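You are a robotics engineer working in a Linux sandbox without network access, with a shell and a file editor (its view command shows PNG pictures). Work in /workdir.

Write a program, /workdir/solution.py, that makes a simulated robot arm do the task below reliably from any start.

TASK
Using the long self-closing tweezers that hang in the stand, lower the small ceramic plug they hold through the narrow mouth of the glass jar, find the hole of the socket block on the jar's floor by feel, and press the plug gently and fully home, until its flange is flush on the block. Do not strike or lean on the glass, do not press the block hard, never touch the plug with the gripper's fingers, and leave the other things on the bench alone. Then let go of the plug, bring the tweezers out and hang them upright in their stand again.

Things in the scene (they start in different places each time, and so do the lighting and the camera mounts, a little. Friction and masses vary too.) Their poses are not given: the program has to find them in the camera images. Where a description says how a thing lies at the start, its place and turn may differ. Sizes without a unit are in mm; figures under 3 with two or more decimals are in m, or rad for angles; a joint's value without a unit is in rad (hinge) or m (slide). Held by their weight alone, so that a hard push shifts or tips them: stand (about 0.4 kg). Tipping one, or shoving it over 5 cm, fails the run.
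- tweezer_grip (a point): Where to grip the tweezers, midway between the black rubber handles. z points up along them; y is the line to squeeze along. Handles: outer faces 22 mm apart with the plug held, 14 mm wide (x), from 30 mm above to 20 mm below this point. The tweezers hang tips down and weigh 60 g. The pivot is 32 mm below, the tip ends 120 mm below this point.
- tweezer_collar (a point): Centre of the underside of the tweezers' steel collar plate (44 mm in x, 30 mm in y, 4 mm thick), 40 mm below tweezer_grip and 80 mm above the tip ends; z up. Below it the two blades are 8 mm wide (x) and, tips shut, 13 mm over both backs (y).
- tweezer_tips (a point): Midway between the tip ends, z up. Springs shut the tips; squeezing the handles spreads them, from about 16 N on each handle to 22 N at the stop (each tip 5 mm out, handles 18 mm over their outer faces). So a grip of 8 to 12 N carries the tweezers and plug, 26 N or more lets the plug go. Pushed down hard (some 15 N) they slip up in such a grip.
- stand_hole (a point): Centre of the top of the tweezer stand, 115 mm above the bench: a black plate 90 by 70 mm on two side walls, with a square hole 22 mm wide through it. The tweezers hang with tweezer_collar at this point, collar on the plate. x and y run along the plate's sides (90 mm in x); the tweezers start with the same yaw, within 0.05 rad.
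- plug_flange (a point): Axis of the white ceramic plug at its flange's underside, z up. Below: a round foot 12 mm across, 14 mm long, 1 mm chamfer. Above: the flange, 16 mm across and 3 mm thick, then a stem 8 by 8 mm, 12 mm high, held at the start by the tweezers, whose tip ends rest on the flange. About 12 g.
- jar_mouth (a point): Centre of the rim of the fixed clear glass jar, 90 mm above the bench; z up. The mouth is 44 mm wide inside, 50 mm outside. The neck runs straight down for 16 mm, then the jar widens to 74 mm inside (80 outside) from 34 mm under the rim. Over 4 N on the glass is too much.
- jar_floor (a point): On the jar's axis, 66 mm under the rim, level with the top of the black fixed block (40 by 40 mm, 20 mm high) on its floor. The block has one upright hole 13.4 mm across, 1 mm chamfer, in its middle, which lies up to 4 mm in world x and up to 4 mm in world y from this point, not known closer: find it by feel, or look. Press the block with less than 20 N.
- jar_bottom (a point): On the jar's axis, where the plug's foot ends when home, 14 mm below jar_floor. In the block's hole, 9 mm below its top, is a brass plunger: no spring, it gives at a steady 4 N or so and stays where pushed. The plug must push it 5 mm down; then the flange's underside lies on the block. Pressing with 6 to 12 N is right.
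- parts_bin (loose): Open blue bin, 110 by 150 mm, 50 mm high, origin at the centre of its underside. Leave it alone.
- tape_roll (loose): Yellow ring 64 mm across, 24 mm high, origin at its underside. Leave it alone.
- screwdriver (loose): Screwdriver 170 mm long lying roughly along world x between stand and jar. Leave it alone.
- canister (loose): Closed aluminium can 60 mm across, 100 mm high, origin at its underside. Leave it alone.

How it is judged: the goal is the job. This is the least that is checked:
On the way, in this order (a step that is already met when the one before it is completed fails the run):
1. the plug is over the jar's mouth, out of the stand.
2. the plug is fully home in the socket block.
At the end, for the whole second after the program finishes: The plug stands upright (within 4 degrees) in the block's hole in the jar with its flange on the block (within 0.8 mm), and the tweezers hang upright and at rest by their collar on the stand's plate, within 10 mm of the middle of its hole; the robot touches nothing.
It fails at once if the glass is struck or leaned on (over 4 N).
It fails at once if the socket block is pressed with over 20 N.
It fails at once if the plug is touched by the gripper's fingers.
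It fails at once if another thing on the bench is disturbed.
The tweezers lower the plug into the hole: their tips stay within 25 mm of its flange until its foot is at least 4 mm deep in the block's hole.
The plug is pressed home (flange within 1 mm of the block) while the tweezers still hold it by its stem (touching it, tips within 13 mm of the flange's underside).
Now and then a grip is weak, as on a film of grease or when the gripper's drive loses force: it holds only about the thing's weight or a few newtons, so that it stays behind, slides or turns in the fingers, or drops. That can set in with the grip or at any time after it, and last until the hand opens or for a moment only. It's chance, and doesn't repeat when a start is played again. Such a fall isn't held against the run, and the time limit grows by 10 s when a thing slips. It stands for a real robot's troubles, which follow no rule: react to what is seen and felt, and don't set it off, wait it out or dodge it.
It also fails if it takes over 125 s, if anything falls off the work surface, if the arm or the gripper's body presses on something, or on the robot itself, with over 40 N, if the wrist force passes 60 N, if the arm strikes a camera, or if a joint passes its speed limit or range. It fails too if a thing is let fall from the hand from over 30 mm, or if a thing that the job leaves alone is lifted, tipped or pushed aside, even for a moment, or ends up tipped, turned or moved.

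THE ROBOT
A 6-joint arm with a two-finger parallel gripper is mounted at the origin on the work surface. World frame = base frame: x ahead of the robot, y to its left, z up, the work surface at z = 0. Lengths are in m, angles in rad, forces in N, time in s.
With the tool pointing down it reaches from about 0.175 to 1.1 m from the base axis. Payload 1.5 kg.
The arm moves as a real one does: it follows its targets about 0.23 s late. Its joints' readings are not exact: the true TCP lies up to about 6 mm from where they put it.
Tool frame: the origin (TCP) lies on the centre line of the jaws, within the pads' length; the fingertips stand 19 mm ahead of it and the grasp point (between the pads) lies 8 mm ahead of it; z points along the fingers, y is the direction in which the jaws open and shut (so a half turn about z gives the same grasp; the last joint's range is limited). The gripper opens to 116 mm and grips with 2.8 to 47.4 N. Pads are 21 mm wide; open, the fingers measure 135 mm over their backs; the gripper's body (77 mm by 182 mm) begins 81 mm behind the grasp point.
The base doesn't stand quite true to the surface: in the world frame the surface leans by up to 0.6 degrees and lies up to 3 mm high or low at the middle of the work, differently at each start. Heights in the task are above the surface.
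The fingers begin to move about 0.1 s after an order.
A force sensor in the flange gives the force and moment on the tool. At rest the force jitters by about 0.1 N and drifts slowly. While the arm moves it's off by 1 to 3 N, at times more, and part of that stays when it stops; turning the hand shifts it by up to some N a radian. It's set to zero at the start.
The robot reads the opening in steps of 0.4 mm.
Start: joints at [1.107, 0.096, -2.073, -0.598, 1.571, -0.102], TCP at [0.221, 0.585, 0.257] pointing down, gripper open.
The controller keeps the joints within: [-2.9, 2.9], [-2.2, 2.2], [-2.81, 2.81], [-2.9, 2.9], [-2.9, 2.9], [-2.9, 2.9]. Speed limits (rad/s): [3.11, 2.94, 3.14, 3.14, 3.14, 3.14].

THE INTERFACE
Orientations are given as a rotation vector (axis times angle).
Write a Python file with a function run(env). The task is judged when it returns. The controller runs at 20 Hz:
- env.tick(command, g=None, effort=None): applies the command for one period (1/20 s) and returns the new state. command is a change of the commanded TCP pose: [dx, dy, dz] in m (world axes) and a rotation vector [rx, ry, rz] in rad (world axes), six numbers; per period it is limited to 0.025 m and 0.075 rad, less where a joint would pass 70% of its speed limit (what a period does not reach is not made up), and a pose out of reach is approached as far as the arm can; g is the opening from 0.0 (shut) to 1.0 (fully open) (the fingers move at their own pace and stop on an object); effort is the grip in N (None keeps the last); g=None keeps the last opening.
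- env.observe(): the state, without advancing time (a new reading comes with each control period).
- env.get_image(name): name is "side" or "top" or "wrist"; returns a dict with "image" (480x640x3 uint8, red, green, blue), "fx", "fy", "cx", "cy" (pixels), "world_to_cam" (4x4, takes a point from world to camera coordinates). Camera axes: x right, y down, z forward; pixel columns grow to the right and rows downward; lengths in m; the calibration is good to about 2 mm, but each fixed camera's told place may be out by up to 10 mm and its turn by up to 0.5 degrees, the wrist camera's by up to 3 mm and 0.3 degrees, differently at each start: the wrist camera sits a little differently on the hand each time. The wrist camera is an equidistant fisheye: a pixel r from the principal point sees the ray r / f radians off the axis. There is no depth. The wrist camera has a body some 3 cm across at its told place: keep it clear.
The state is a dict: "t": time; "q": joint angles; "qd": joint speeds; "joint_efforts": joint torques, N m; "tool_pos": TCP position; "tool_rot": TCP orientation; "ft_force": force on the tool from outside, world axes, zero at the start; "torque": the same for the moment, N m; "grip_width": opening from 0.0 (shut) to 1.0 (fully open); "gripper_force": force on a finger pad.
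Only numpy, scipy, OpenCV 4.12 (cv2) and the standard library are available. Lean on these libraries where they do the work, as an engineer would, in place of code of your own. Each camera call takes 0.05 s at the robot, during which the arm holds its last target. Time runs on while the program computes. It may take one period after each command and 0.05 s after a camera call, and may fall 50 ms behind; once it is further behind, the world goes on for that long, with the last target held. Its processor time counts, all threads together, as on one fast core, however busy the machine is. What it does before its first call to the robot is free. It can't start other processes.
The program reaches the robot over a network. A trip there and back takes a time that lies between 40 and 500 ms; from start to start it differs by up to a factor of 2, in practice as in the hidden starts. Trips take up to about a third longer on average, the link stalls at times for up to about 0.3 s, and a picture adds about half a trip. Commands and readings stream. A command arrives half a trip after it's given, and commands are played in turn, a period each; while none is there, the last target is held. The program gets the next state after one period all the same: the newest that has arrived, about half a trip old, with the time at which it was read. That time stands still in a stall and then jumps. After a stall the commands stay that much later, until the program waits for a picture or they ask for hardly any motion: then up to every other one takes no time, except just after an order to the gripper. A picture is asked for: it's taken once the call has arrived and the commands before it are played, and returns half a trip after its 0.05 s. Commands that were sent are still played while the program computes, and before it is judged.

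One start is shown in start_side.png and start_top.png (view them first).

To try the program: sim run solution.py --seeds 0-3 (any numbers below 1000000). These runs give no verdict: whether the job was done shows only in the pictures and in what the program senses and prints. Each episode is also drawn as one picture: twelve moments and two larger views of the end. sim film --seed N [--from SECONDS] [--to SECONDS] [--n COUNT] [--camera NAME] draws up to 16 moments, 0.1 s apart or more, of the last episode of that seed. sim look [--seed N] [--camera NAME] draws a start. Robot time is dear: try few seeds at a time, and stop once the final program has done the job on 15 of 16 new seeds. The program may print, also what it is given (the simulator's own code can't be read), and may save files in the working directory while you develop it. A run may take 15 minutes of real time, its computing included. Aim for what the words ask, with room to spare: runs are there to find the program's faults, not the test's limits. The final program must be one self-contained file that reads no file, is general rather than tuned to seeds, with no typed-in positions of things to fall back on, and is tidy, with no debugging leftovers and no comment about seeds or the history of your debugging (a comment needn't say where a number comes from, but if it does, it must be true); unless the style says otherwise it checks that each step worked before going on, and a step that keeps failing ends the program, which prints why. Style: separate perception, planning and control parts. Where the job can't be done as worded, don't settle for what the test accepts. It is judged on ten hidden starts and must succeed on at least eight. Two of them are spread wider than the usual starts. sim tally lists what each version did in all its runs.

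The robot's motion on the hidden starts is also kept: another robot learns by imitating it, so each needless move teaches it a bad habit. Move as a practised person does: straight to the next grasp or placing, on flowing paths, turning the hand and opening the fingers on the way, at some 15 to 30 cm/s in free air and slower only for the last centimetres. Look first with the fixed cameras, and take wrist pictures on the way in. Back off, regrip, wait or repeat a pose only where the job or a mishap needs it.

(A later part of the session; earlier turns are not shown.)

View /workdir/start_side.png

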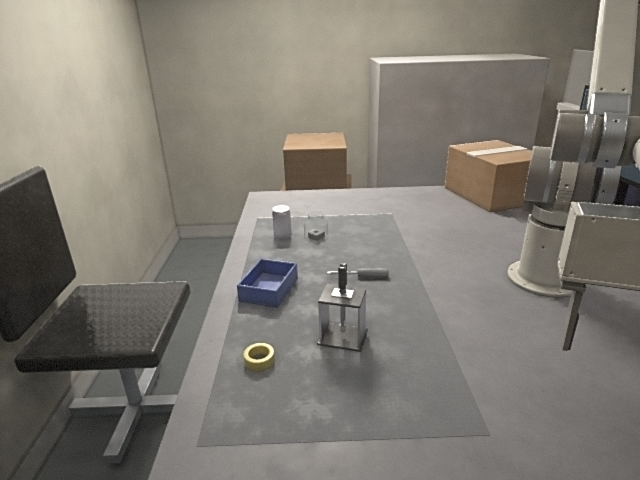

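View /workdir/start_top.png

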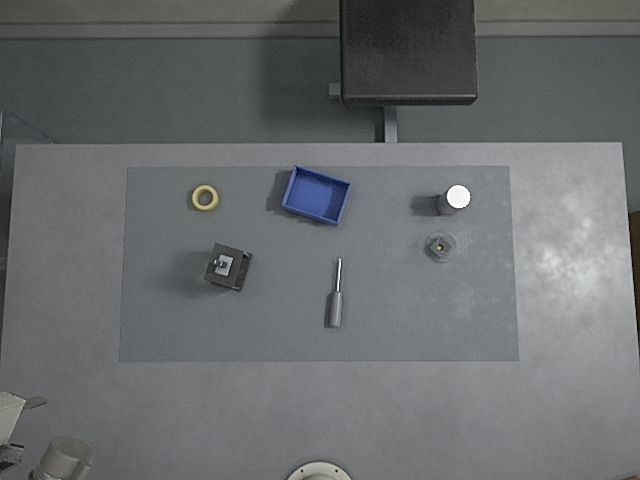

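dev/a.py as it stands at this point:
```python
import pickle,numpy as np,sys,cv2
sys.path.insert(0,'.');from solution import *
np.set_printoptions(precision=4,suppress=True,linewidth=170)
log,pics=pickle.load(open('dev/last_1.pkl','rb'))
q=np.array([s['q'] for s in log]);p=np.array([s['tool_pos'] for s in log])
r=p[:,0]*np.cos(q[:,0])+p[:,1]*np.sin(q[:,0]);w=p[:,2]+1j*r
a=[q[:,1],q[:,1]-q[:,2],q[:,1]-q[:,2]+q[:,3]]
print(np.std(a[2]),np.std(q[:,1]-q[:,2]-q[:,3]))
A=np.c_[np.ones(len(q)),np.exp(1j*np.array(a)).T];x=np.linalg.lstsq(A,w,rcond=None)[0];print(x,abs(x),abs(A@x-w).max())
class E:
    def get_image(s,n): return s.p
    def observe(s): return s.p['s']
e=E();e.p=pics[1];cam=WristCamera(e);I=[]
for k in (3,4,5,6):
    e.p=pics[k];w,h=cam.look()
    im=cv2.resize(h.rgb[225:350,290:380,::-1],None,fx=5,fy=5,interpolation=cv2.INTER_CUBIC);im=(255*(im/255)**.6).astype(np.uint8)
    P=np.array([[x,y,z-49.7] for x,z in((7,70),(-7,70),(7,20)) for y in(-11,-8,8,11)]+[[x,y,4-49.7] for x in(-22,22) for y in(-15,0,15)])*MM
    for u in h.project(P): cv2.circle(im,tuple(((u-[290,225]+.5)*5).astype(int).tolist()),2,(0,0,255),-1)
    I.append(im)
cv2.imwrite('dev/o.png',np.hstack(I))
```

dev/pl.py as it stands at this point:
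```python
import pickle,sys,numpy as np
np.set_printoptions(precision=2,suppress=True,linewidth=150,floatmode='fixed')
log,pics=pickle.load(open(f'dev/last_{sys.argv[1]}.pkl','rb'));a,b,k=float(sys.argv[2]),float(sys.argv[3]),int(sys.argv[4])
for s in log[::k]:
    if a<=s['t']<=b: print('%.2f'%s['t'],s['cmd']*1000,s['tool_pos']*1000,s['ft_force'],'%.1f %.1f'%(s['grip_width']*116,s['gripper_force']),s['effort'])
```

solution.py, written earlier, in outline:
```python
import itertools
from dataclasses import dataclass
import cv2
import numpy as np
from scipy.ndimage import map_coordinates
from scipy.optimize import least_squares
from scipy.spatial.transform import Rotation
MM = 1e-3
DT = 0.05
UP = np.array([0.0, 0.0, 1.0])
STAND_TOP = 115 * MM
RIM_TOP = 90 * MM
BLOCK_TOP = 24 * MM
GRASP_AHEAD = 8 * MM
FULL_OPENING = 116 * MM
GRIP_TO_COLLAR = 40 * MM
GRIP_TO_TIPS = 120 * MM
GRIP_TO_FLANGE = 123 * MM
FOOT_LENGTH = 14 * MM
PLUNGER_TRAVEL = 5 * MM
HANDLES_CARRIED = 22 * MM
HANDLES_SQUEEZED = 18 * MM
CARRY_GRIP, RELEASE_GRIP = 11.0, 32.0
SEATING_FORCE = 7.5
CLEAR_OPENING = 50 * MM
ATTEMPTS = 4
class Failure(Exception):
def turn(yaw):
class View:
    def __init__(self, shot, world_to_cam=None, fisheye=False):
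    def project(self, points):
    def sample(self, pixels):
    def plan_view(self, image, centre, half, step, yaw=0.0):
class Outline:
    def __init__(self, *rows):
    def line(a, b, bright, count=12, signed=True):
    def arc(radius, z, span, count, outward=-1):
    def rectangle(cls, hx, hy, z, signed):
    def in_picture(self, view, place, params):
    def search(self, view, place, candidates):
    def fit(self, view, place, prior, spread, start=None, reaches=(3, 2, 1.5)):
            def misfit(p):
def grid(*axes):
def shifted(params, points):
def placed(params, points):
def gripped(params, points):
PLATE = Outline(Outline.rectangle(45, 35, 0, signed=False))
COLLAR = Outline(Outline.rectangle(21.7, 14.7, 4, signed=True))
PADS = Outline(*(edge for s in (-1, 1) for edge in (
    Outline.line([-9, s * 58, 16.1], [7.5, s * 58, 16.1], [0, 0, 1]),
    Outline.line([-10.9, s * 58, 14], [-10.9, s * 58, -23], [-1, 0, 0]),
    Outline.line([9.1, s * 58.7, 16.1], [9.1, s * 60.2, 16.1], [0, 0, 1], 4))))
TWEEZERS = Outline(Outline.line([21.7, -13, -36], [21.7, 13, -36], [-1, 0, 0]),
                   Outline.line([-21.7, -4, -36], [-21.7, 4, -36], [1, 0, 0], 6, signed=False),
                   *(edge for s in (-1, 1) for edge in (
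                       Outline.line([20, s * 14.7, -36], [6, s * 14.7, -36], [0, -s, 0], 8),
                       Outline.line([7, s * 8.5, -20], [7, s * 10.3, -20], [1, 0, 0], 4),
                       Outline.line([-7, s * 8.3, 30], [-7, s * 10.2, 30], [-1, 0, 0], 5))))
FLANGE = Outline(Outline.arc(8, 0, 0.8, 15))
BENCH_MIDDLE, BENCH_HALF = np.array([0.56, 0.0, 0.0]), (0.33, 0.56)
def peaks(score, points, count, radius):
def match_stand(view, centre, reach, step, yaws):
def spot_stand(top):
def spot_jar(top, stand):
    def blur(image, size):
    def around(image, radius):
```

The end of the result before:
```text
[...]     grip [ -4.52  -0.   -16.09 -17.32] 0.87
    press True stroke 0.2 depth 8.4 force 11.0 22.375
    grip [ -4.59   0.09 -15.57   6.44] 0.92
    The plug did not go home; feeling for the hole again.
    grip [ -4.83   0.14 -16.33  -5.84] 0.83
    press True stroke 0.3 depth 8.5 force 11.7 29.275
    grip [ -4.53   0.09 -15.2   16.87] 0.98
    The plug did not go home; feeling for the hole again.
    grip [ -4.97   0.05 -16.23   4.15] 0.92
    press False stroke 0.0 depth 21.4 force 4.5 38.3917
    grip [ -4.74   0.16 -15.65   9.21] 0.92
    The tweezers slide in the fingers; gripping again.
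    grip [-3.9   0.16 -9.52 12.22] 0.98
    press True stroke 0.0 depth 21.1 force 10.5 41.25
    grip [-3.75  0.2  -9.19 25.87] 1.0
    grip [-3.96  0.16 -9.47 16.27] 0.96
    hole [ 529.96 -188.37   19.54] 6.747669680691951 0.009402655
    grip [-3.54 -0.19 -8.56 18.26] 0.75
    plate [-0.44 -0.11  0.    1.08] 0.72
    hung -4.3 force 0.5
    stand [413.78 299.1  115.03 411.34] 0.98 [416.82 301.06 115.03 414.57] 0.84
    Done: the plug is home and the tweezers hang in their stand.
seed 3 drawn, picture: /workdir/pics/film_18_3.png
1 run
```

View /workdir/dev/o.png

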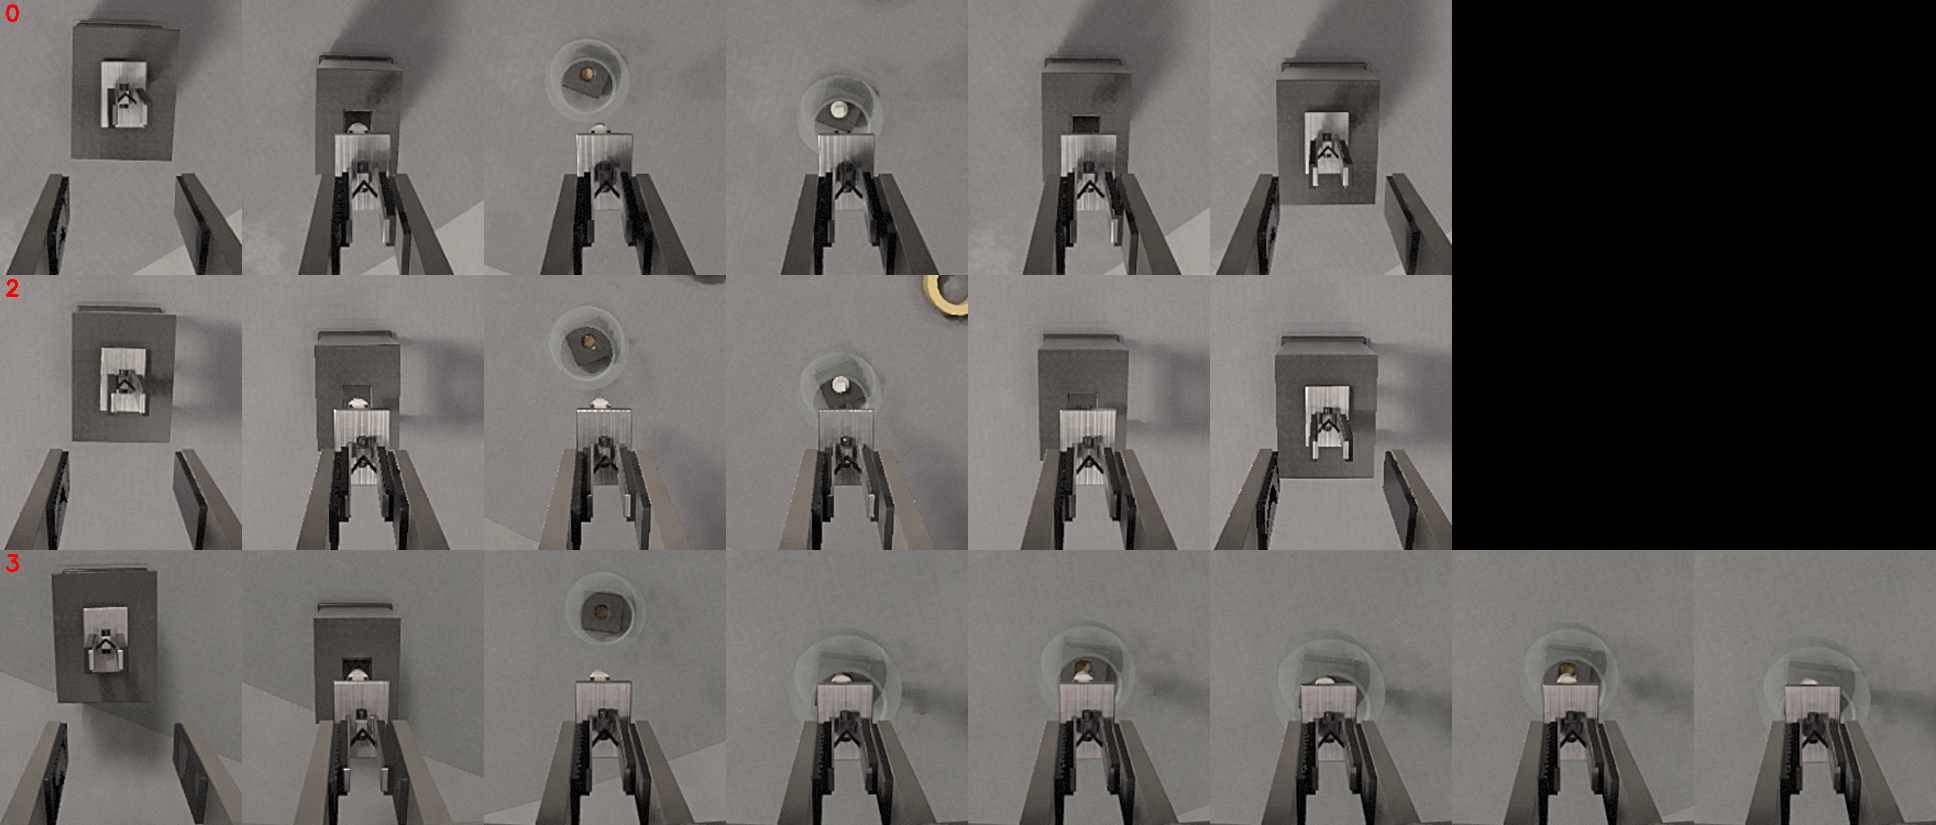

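```bash
cd /workdir; cat > dev/a.py <<'E'
import pickle,numpy as np,sys,cv2
sys.path.insert(0,'.');from solution import *
np.set_printoptions(precision=2,suppress=True,linewidth=170)
class E:
    def get_image(s,n): return s.p
    def observe(s): return s.p['s']
rows=[]
for sd,ks in((1,(3,4,5,6,7)),(0,(3,4,5,6,6)),(2,(3,4,5,6,6)),(3,(3,4,5,6,7))):
  log,pics=pickle.load(open(f'dev/last_{sd}.pkl','rb'))
  e=E();e.p=pics[1];cam=WristCamera(e);I=[]
  s=[s for s in log if s['gripper_force']>7][0];print((Rotation.from_rotvec(s['tool_rot']).inv().apply(s['cmd']-s['tool_pos']))*1000)
  for k in ks:
    e.p=pics[k];w,h=cam.look()
    last=np.array([-.5,0,-9,0])*MM
    slid = grid([last[0]], [last[1]], np.arange(-46, 19) * MM, np.arange(-0.2, 0.205, 0.0125))
    g,ok=TWEEZERS.fit(h,gripped,last,np.array([.01*MM,MM,20*MM,.1]),TWEEZERS.search(h,gripped,slid),(2.5,1.5))
    print(sd,k,g*1000,ok.mean().round(2),end=' ');measure_plug(h,g)
    im=cv2.resize(h.rgb[222:352,285:385,::-1],None,fx=3.6,fy=3.6,interpolation=cv2.INTER_CUBIC);im=(255*(im/255)**.7).astype(np.uint8)
    for u,o in zip(h.project(gripped(g,TWEEZERS.points)),ok): cv2.circle(im,tuple(((u-[285,222]+.5)*3.6).astype(int).tolist()),1,(0,255*int(o),255*int(not o)),-1)
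    I.append(im)
  rows.append(np.hstack(I))
cv2.imwrite('dev/o.png',np.vstack(rows[1:]))
E
python3 dev/a.py; python3 dev/pl.py 2 0 40 5
```

View /workdir/dev/o.png

```text
mount [-0.86 -2.16 -0.64] 0.9285714285714286
[-0.76  0.45  1.73]
1 3 [ -0.5    0.16 -10.53  19.06] 0.88 plug [ 0.94 -0.52  0.  ] [  -1.9    -0.36 -133.51] 1.0
1 4 [ -0.5    0.15 -10.45  19.17] 0.73 plug [ 0.6   1.28 -0.  ] [  -2.26    1.43 -133.43] 0.53
1 5 [-0.5   0.38 -9.95 36.96] 0.77 plug [ 0.61 -0.09 -0.  ] [  -4.43    0.29 -132.87] 1.0
1 6 [ -0.5    0.35 -26.66 166.24] 0.67 plug [-1.87  2.4   0.  ] [ -22.73    2.74 -147.96] 0.07
1 7 [ -0.5    0.02 -10.28  28.76] 0.83 plug [-4.23  2.52  0.  ] [  -8.26    2.54 -133.23] 0.27
mount [-1.34  0.67 -0.97] 0.875
[-0.46  0.45  1.08]
0 3 [-0.5  -0.13 -9.7   5.  ] 0.87 plug [ 0.65  0.83 -0.  ] [  -0.47    0.7  -132.7 ] 1.0
0 4 [-0.5   0.   -9.46 12.04] 0.79 plug [ 0.28  0.98 -0.  ] [  -1.7     0.98 -132.45] 1.0
0 5 [-0.5   0.18 -9.27 14.44] 0.71 plug [-1.8   5.65  0.  ] [  -4.07    5.83 -132.25] 0.6
0 6 [-0.5   0.02 -9.65  5.23] 0.83 plug [ 2.42 -3.38 -0.  ] [   1.27   -3.36 -132.65] 0.67
0 6 [-0.5   0.02 -9.65  5.23] 0.83 plug [ 2.42 -3.38 -0.  ] [   1.27   -3.36 -132.65] 0.67
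mount [-1.73  0.39  0.41] 0.9285714285714286
[-0.68  0.19  1.01]
2 3 [-0.5   0.16 -9.02  4.15] 0.88 plug [0.44 0.11 0.  ] [  -0.57    0.27 -132.02] 0.93
2 4 [-0.5  -0.65 -9.01  2.13] 0.69 plug [ 0.09  0.89 -0.  ] [  -0.67    0.24 -132.01] 1.0
2 5 [-0.5  -0.68 -9.04  1.13] 0.69 plug [ 2.95 -2.68 -0.  ] [   2.31   -3.36 -132.04] 0.73
2 6 [-0.5   0.17 -9.01 14.31] 0.88 plug [ 3.1   3.44 -0.  ] [   0.84    3.61 -132.  ] 0.2
2 6 [-0.5   0.17 -9.01 14.31] 0.88 plug [ 3.1   3.44 -0.  ] [   0.84    3.61 -132.  ] 0.2
mount [ 0.67 -0.06 -1.38] 0.8571428571428571
[-0.85  0.34  1.04]
3 3 [-0.5  -0.06 -8.13 -5.69] 0.46 plug [ 0.24  0.23 -0.  ] [   0.44    0.16 -131.13] 1.0
3 4 [ -0.5   -0.31 -23.26 138.45] 0.63 plug [-0.11 -0.76  0.  ] [ -17.58   -1.08 -145.08] 0.0
3 5 [-0.5  -0.29 -6.64 40.72] 0.65 plug [ 2.44  0.75 -0.  ] [  -3.07    0.45 -129.53] 1.0
3 6 [ -0.5   -0.21 -23.13 156.34] 0.62 plug [-2.29  3.07  0.  ] [ -21.94    2.86 -144.63] 0.13
3 7 [ -0.5   -0.16 -22.61 179.58] 0.5 plug [-0.03  2.59 -0.  ] [ -22.5     2.43 -143.63] 0.07
0.88 [221.37 583.35 256.66] [221.05 584.11 256.67] [ 0.22  0.05 -0.12] 116.1 0.0 11.0
1.16 [231.03 559.80 255.84] [221.04 584.14 256.69] [ 0.03 -0.02  0.09] 116.1 0.0 11.0
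1.39 [253.95 503.97 253.89] [221.99 582.60 258.65] [-0.04  0.23 -0.43] 95.4 0.0 11.0
1.64 [280.19 440.07 251.66] [234.18 552.32 256.55] [ 0.48  0.17 -0.50] 62.6 0.0 11.0
1.90 [306.42 376.18 249.43] [258.71 494.39 254.86] [-0.86 -0.61  1.89] 50.1 0.0 11.0
2.15 [332.66 312.28 247.20] [285.15 431.88 253.32] [-0.68 -0.67 -0.51] 50.1 0.0 11.0
2.38 [358.89 248.38 244.97] [309.33 375.66 252.16] [-1.50 -0.42 -0.06] 50.1 0.0 11.0
2.65 [385.12 184.49 242.73] [337.52 306.92 249.58] [-0.67 -0.11 -0.78] 50.1 0.0 11.0
2.90 [411.36 120.59 240.50] [363.69 243.17 247.25] [-2.00  0.61 -0.61] 50.1 0.0 11.0
3.16 [437.59  56.69 238.27] [390.56 177.11 244.73] [-0.65 -1.61  0.89] 50.1 0.0 11.0
3.40 [463.83  -7.20 236.04] [412.62 114.98 242.00] [-1.12 -0.96  0.70] 50.1 0.0 11.0
3.66 [490.06 -71.10 233.81] [436.09  49.52 236.10] [-1.94 -1.97 -0.42] 50.1 0.0 11.0
3.88 [ 516.29 -135.00  231.58] [458.82  -5.16 234.77] [-2.05 -0.31  1.40] 50.1 0.0 11.0
4.16 [ 542.53 -198.89  229.35] [488.28 -76.80 232.69] [-4.05 -0.51  0.71] 50.1 0.0 11.0
4.40 [ 563.26 -249.38  227.59] [ 513.54 -138.06  230.96] [-3.12 -1.30 -0.51] 50.1 0.0 11.0
4.66 [ 570.20 -266.28  227.00] [ 540.12 -202.52  229.12] [-2.05 -1.25  1.03] 50.1 0.0 11.0
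4.89 [ 570.20 -266.28  227.00] [ 558.95 -245.84  228.34] [-2.16 -2.43  0.05] 50.1 0.0 11.0
5.55 [ 583.76 -267.25  217.02] [ 570.53 -265.58  228.10] [-2.73 -1.27  0.02] 50.1 0.0 11.0
5.81 [ 594.79 -268.04  186.66] [ 571.91 -266.52  225.99] [-2.55 -1.06 -0.02] 50.1 0.0 11.0
6.07 [ 594.80 -268.04  163.37] [ 586.58 -269.95  210.55] [-3.20 -1.41  1.23] 50.1 0.0 11.0
6.31 [ 594.80 -268.04  162.54] [ 596.84 -269.83  184.39] [-2.01 -1.02 -0.08] 50.1 0.0 11.0
6.54 [ 594.80 -268.04  164.04] [ 595.67 -268.20  166.77] [-1.61 -1.54 -0.05] 50.1 0.0 11.0
6.81 [ 594.80 -268.04  164.04] [ 595.44 -267.91  165.02] [-2.11 -1.54  0.12] 43.0 0.0 11.0
7.07 [ 598.79 -270.34  169.02] [ 595.47 -267.91  165.07] [-2.20 -1.49  0.48] 21.9 11.0 11.0
7.31 [ 597.56 -269.73  191.75] [ 595.43 -267.87  165.03] [-1.52 -1.61  3.56] 21.9 11.0 11.0
7.57 [ 594.72 -268.23  221.30] [ 594.31 -267.21  165.69] [-2.47 -1.18 -1.21] 21.9 11.0 11.0
7.78 [ 594.68 -268.34  253.74] [ 596.01 -268.21  189.65] [-3.52 -1.38 -1.64] 21.9 11.0 11.0
8.06 [ 594.64 -268.43  282.07] [ 595.36 -267.81  225.01] [-2.75 -1.05  0.06] 21.9 11.0 11.0
8.32 [ 594.63 -268.44  285.06] [ 595.30 -267.80  258.06] [-2.23 -1.24 -0.91] 21.9 11.0 11.0
8.98 [ 594.14 -261.95  284.97] [ 594.88 -267.56  285.12] [-2.06 -1.47 -0.98] 21.9 11.0 11.0
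9.22 [ 591.17 -222.34  284.42] [ 594.95 -267.61  285.84] [-1.96 -1.62 -1.70] 21.9 11.0 11.0
9.47 [ 586.14 -155.47  283.49] [ 596.34 -257.59  290.18] [-1.30 -2.11 -0.51] 21.9 11.0 11.0
9.62 [580.99 -86.97 282.54] [ 592.89 -234.23  286.87] [-2.70 -2.70 -1.53] 21.9 11.0 11.0
9.97 [575.83 -18.46 281.59] [ 586.18 -151.78  284.69] [-1.73 -2.56  0.28] 21.9 11.0 11.0
10.22 [570.68  50.04 280.63] [582.46 -98.33 283.64] [-1.99 -2.41 -0.42] 21.9 11.0 11.0
10.47 [565.53 118.55 279.68] [577.21 -28.95 282.74] [-2.51 -1.74 -1.16] 21.9 11.0 11.0
10.68 [560.38 187.05 278.73] [573.03  25.65 281.96] [-0.84 -0.62 -1.87] 21.9 11.0 11.0
10.96 [555.24 255.37 277.78] [564.56 102.88 281.37] [-1.05 -1.93  0.97] 21.9 11.0 11.0
11.20 [551.72 302.19 277.13] [557.13 168.21 278.16] [-0.98 -1.00  0.28] 21.9 11.0 11.0
11.43 [550.85 313.72 276.97] [552.48 231.23 277.61] [-0.29 -0.32 -0.32] 21.9 11.0 11.0
12.12 [550.85 313.72 276.97] [550.74 312.69 277.54] [-0.86 -1.44 -1.20] 21.9 11.0 11.0
12.39 [559.22 320.44 272.60] [551.03 313.63 277.72] [-0.96 -1.46 -0.68] 21.9 11.0 11.0
12.64 [576.50 334.34 261.64] [551.92 314.75 277.50] [-1.71 -1.94 -0.07] 21.9 11.0 11.0
12.89 [580.98 337.94 238.21] [562.92 323.53 271.83] [-1.63 -0.42 -0.95] 21.9 11.0 11.0
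13.13 [580.98 337.94 213.30] [577.08 334.80 259.65] [-0.88 -0.67 -0.18] 21.9 11.0 11.0
13.38 [580.98 337.94 188.39] [584.40 339.59 241.13] [-0.69 -1.57 -0.68] 21.9 11.0 11.0
13.65 [580.98 337.94 175.99] [581.90 338.55 211.32] [-0.74 -1.59 -0.15] 21.9 11.0 11.0
13.88 [580.98 337.94 175.99] [581.37 338.35 188.09] [-1.36 -0.82 -0.77] 21.9 11.0 11.0
14.13 [580.98 337.94 175.49] [581.16 338.26 177.96] [-0.77 -1.01 -0.48] 21.9 11.0 11.0
14.35 [580.98 337.94 174.25] [581.49 338.40 177.66] [-1.02 -1.15 -0.57] 21.9 11.0 11.0
14.63 [580.98 337.94 173.23] [581.30 338.31 176.32] [-0.92 -0.96 -0.30] 21.9 11.0 11.0
14.89 [580.98 337.94 171.98] [581.20 338.28 175.02] [-1.15 -0.95 -0.66] 21.9 11.0 11.0
15.14 [580.98 337.94 170.73] [581.24 338.29 173.99] [-1.11 -0.92 -0.38] 21.9 11.0 11.0
15.37 [580.98 337.94 169.72] [581.22 338.30 172.83] [-1.11 -0.79 -0.35] 21.9 11.0 11.0
15.63 [580.98 337.94 168.47] [581.22 338.28 171.55] [-1.34 -0.82 -0.26] 21.9 11.0 11.0
15.88 [580.98 337.94 167.22] [581.21 338.28 170.36] [-1.46 -0.83 -0.39] 21.9 11.0 11.0
16.13 [580.98 337.94 165.97] [581.20 338.30 169.15] [-1.32 -1.02 -0.44] 21.9 11.0 11.0
16.38 [580.98 337.94 164.72] [581.22 338.26 167.95] [-1.16 -1.27 -0.37] 21.9 11.0 11.0
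16.64 [580.98 337.94 163.47] [581.22 338.27 166.66] [-1.04 -1.21 -0.57] 21.9 11.0 11.0
16.79 [580.98 337.94 162.68] [581.40 338.36 166.18] [-1.36 -1.68  1.45] 21.9 11.0 11.0
17.12 [580.98 337.94 161.85] [581.77 338.53 165.11] [-1.68 -1.20  3.24] 21.9 11.0 11.0
17.38 [580.98 337.94 160.83] [581.28 338.31 163.66] [-1.40 -0.97  3.47] 21.9 11.0 11.0
17.63 [580.98 337.94 159.58] [581.27 338.30 162.56] [-1.13 -1.53  3.34] 21.9 11.0 11.0
17.88 [580.98 337.94 159.28] [581.24 338.32 161.54] [-1.18 -1.40  3.30] 21.9 11.0 11.0
18.14 [580.98 337.94 158.98] [581.53 338.48 160.95] [-1.50 -1.48  6.61] 21.9 11.0 11.0
18.38 [580.98 337.94 158.92] [581.75 338.59 160.90] [-1.63 -1.70  8.19] 21.9 11.0 11.0
18.65 [580.98 337.94 160.83] [581.89 338.66 160.85] [-2.11 -1.35  8.90] 21.9 11.0 32.0
18.88 [580.98 337.94 160.83] [581.71 338.60 160.54] [-1.81 -0.78 -1.60] 17.3 32.0 32.0
19.15 [584.52 339.57 180.34] [580.92 338.22 159.66] [-0.99 -1.04 -0.12] 17.3 31.9 32.0
19.39 [581.39 338.13 201.58] [580.09 337.87 158.96] [-0.75 -0.94 -0.51] 17.3 31.9 32.0
19.64 [580.98 337.94 225.50] [582.03 338.73 170.92] [-0.43 -1.98 -1.51] 17.3 31.9 32.0
19.89 [580.98 337.94 249.84] [582.41 338.95 195.69] [-1.94 -0.81 -1.08] 17.3 31.9 11.0
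20.15 [580.98 337.94 265.83] [581.07 338.87 219.33] [-0.63 -1.29 -1.33] 22.6 11.0 11.0
20.39 [580.98 337.94 265.83] [581.08 338.86 242.74] [-0.78 -0.85 -1.25] 22.6 11.0 11.0
21.16 [580.99 337.37 282.05] [580.85 338.77 266.27] [-1.12 -0.91 -1.04] 22.6 11.0 11.0
21.41 [581.58 312.44 290.65] [580.49 338.62 268.68] [-0.97 -1.39 -1.58] 22.6 11.0 11.0
21.67 [583.03 250.85 290.65] [580.84 335.28 286.19] [-2.22 -0.63 -0.18] 22.6 11.0 11.0
21.92 [584.68 180.91 290.65] [585.34 303.71 295.65] [-0.19 -1.19  0.72] 22.6 11.0 11.0
22.16 [586.33 110.97 290.65] [584.65 244.19 292.79] [-1.86 -1.94  0.61] 22.6 11.0 11.0
22.40 [587.98  41.03 290.65] [585.91 182.20 292.83] [-1.49 -1.75  1.13] 22.6 11.0 11.0
22.65 [589.62 -28.92 290.65] [587.32 113.02 292.72] [-2.10 -1.69 -0.02] 22.6 11.0 11.0
22.93 [591.27 -98.86 290.65] [588.97  36.25 292.68] [-2.06 -1.99 -1.05] 22.6 11.0 11.0
23.18 [ 592.92 -168.80  290.65] [588.68 -33.28 292.68] [-1.25 -1.08 -0.67] 22.6 11.0 11.0
23.42 [ 594.48 -235.09  290.55] [587.10 -99.68 290.86] [-1.37 -0.60 -0.06] 22.6 11.0 11.0
23.65 [ 595.25 -267.61  280.90] [ 588.99 -164.54  291.36] [-0.77 -0.99 -0.45] 22.6 11.0 11.0
23.93 [ 595.29 -269.15  261.52] [ 590.63 -233.36  290.59] [-2.83 -3.05 -1.15] 22.6 11.0 11.0
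24.17 [ 595.29 -269.15  260.65] [ 593.99 -262.84  279.54] [-2.29 -0.85 -0.81] 22.6 11.0 11.0
24.83 [ 595.73 -269.07  257.79] [ 595.78 -268.80  262.18] [-2.38 -1.39 -0.30] 22.6 11.0 11.0
25.06 [ 596.65 -268.88  234.74] [ 595.53 -268.84  261.63] [-2.27 -1.59 -0.39] 22.6 11.0 11.0
25.34 [ 596.40 -268.87  210.21] [ 596.56 -269.33  253.88] [-2.72 -2.47 -1.24] 22.6 11.0 11.0
25.59 [ 596.15 -268.86  185.68] [ 596.67 -269.39  237.23] [-2.73 -1.21  0.21] 22.6 11.0 11.0
25.83 [ 595.97 -268.85  168.67] [ 596.29 -269.18  214.35] [-2.60 -1.38 -0.28] 22.6 11.0 11.0
26.08 [ 595.97 -268.85  168.67] [ 596.19 -269.13  190.17] [-2.71 -1.73  0.33] 22.6 11.0 11.0
26.33 [ 595.97 -268.85  168.67] [ 595.53 -268.74  171.97] [-2.70 -0.94 -0.46] 22.6 11.0 11.0
26.55 [ 595.97 -268.85  167.47] [ 596.16 -269.11  170.47] [-2.53 -1.75 -0.75] 22.6 11.0 11.0
26.83 [ 595.97 -268.85  166.44] [ 596.05 -269.05  169.72] [-2.49 -1.74 -0.22] 22.6 11.0 11.0
27.07 [ 595.97 -268.85  165.39] [ 595.97 -269.00  168.50] [-2.51 -1.51 -0.58] 22.6 11.0 11.0
27.33 [ 595.97 -268.85  164.14] [ 596.20 -268.40  167.32] [-2.71 -1.53 -0.43] 22.6 11.0 11.0
27.59 [ 595.97 -268.85  163.06] [ 596.26 -268.29  166.28] [-2.70 -1.74 -0.36] 22.6 11.0 11.0
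27.83 [ 595.97 -268.85  161.88] [ 596.26 -268.28  165.08] [-2.60 -1.58 -0.32] 22.6 11.0 11.0
28.07 [ 595.97 -268.85  164.90] [ 596.82 -268.59  164.85] [-3.22 -0.78  5.33] 22.6 11.0 11.0
28.33 [ 595.97 -268.85  164.90] [ 597.50 -268.98  164.78] [-4.40 -0.43 10.64] 22.6 11.0 11.0
28.56 [ 599.97 -271.14  171.89] [ 597.04 -268.74  164.27] [-1.84 -1.49  0.30] 38.8 0.0 11.0
28.82 [ 598.17 -270.11  199.66] [ 595.91 -268.09  163.28] [-1.89 -1.43  0.35] 49.8 0.0 11.0
29.07 [ 595.97 -268.85  227.03] [ 595.09 -267.62  166.74] [-1.90 -1.82 -0.92] 50.1 0.0 11.0
29.33 [ 595.97 -268.85  229.90] [ 597.90 -269.23  196.62] [-1.63 -1.00 -0.38] 50.1 0.0 11.0
```

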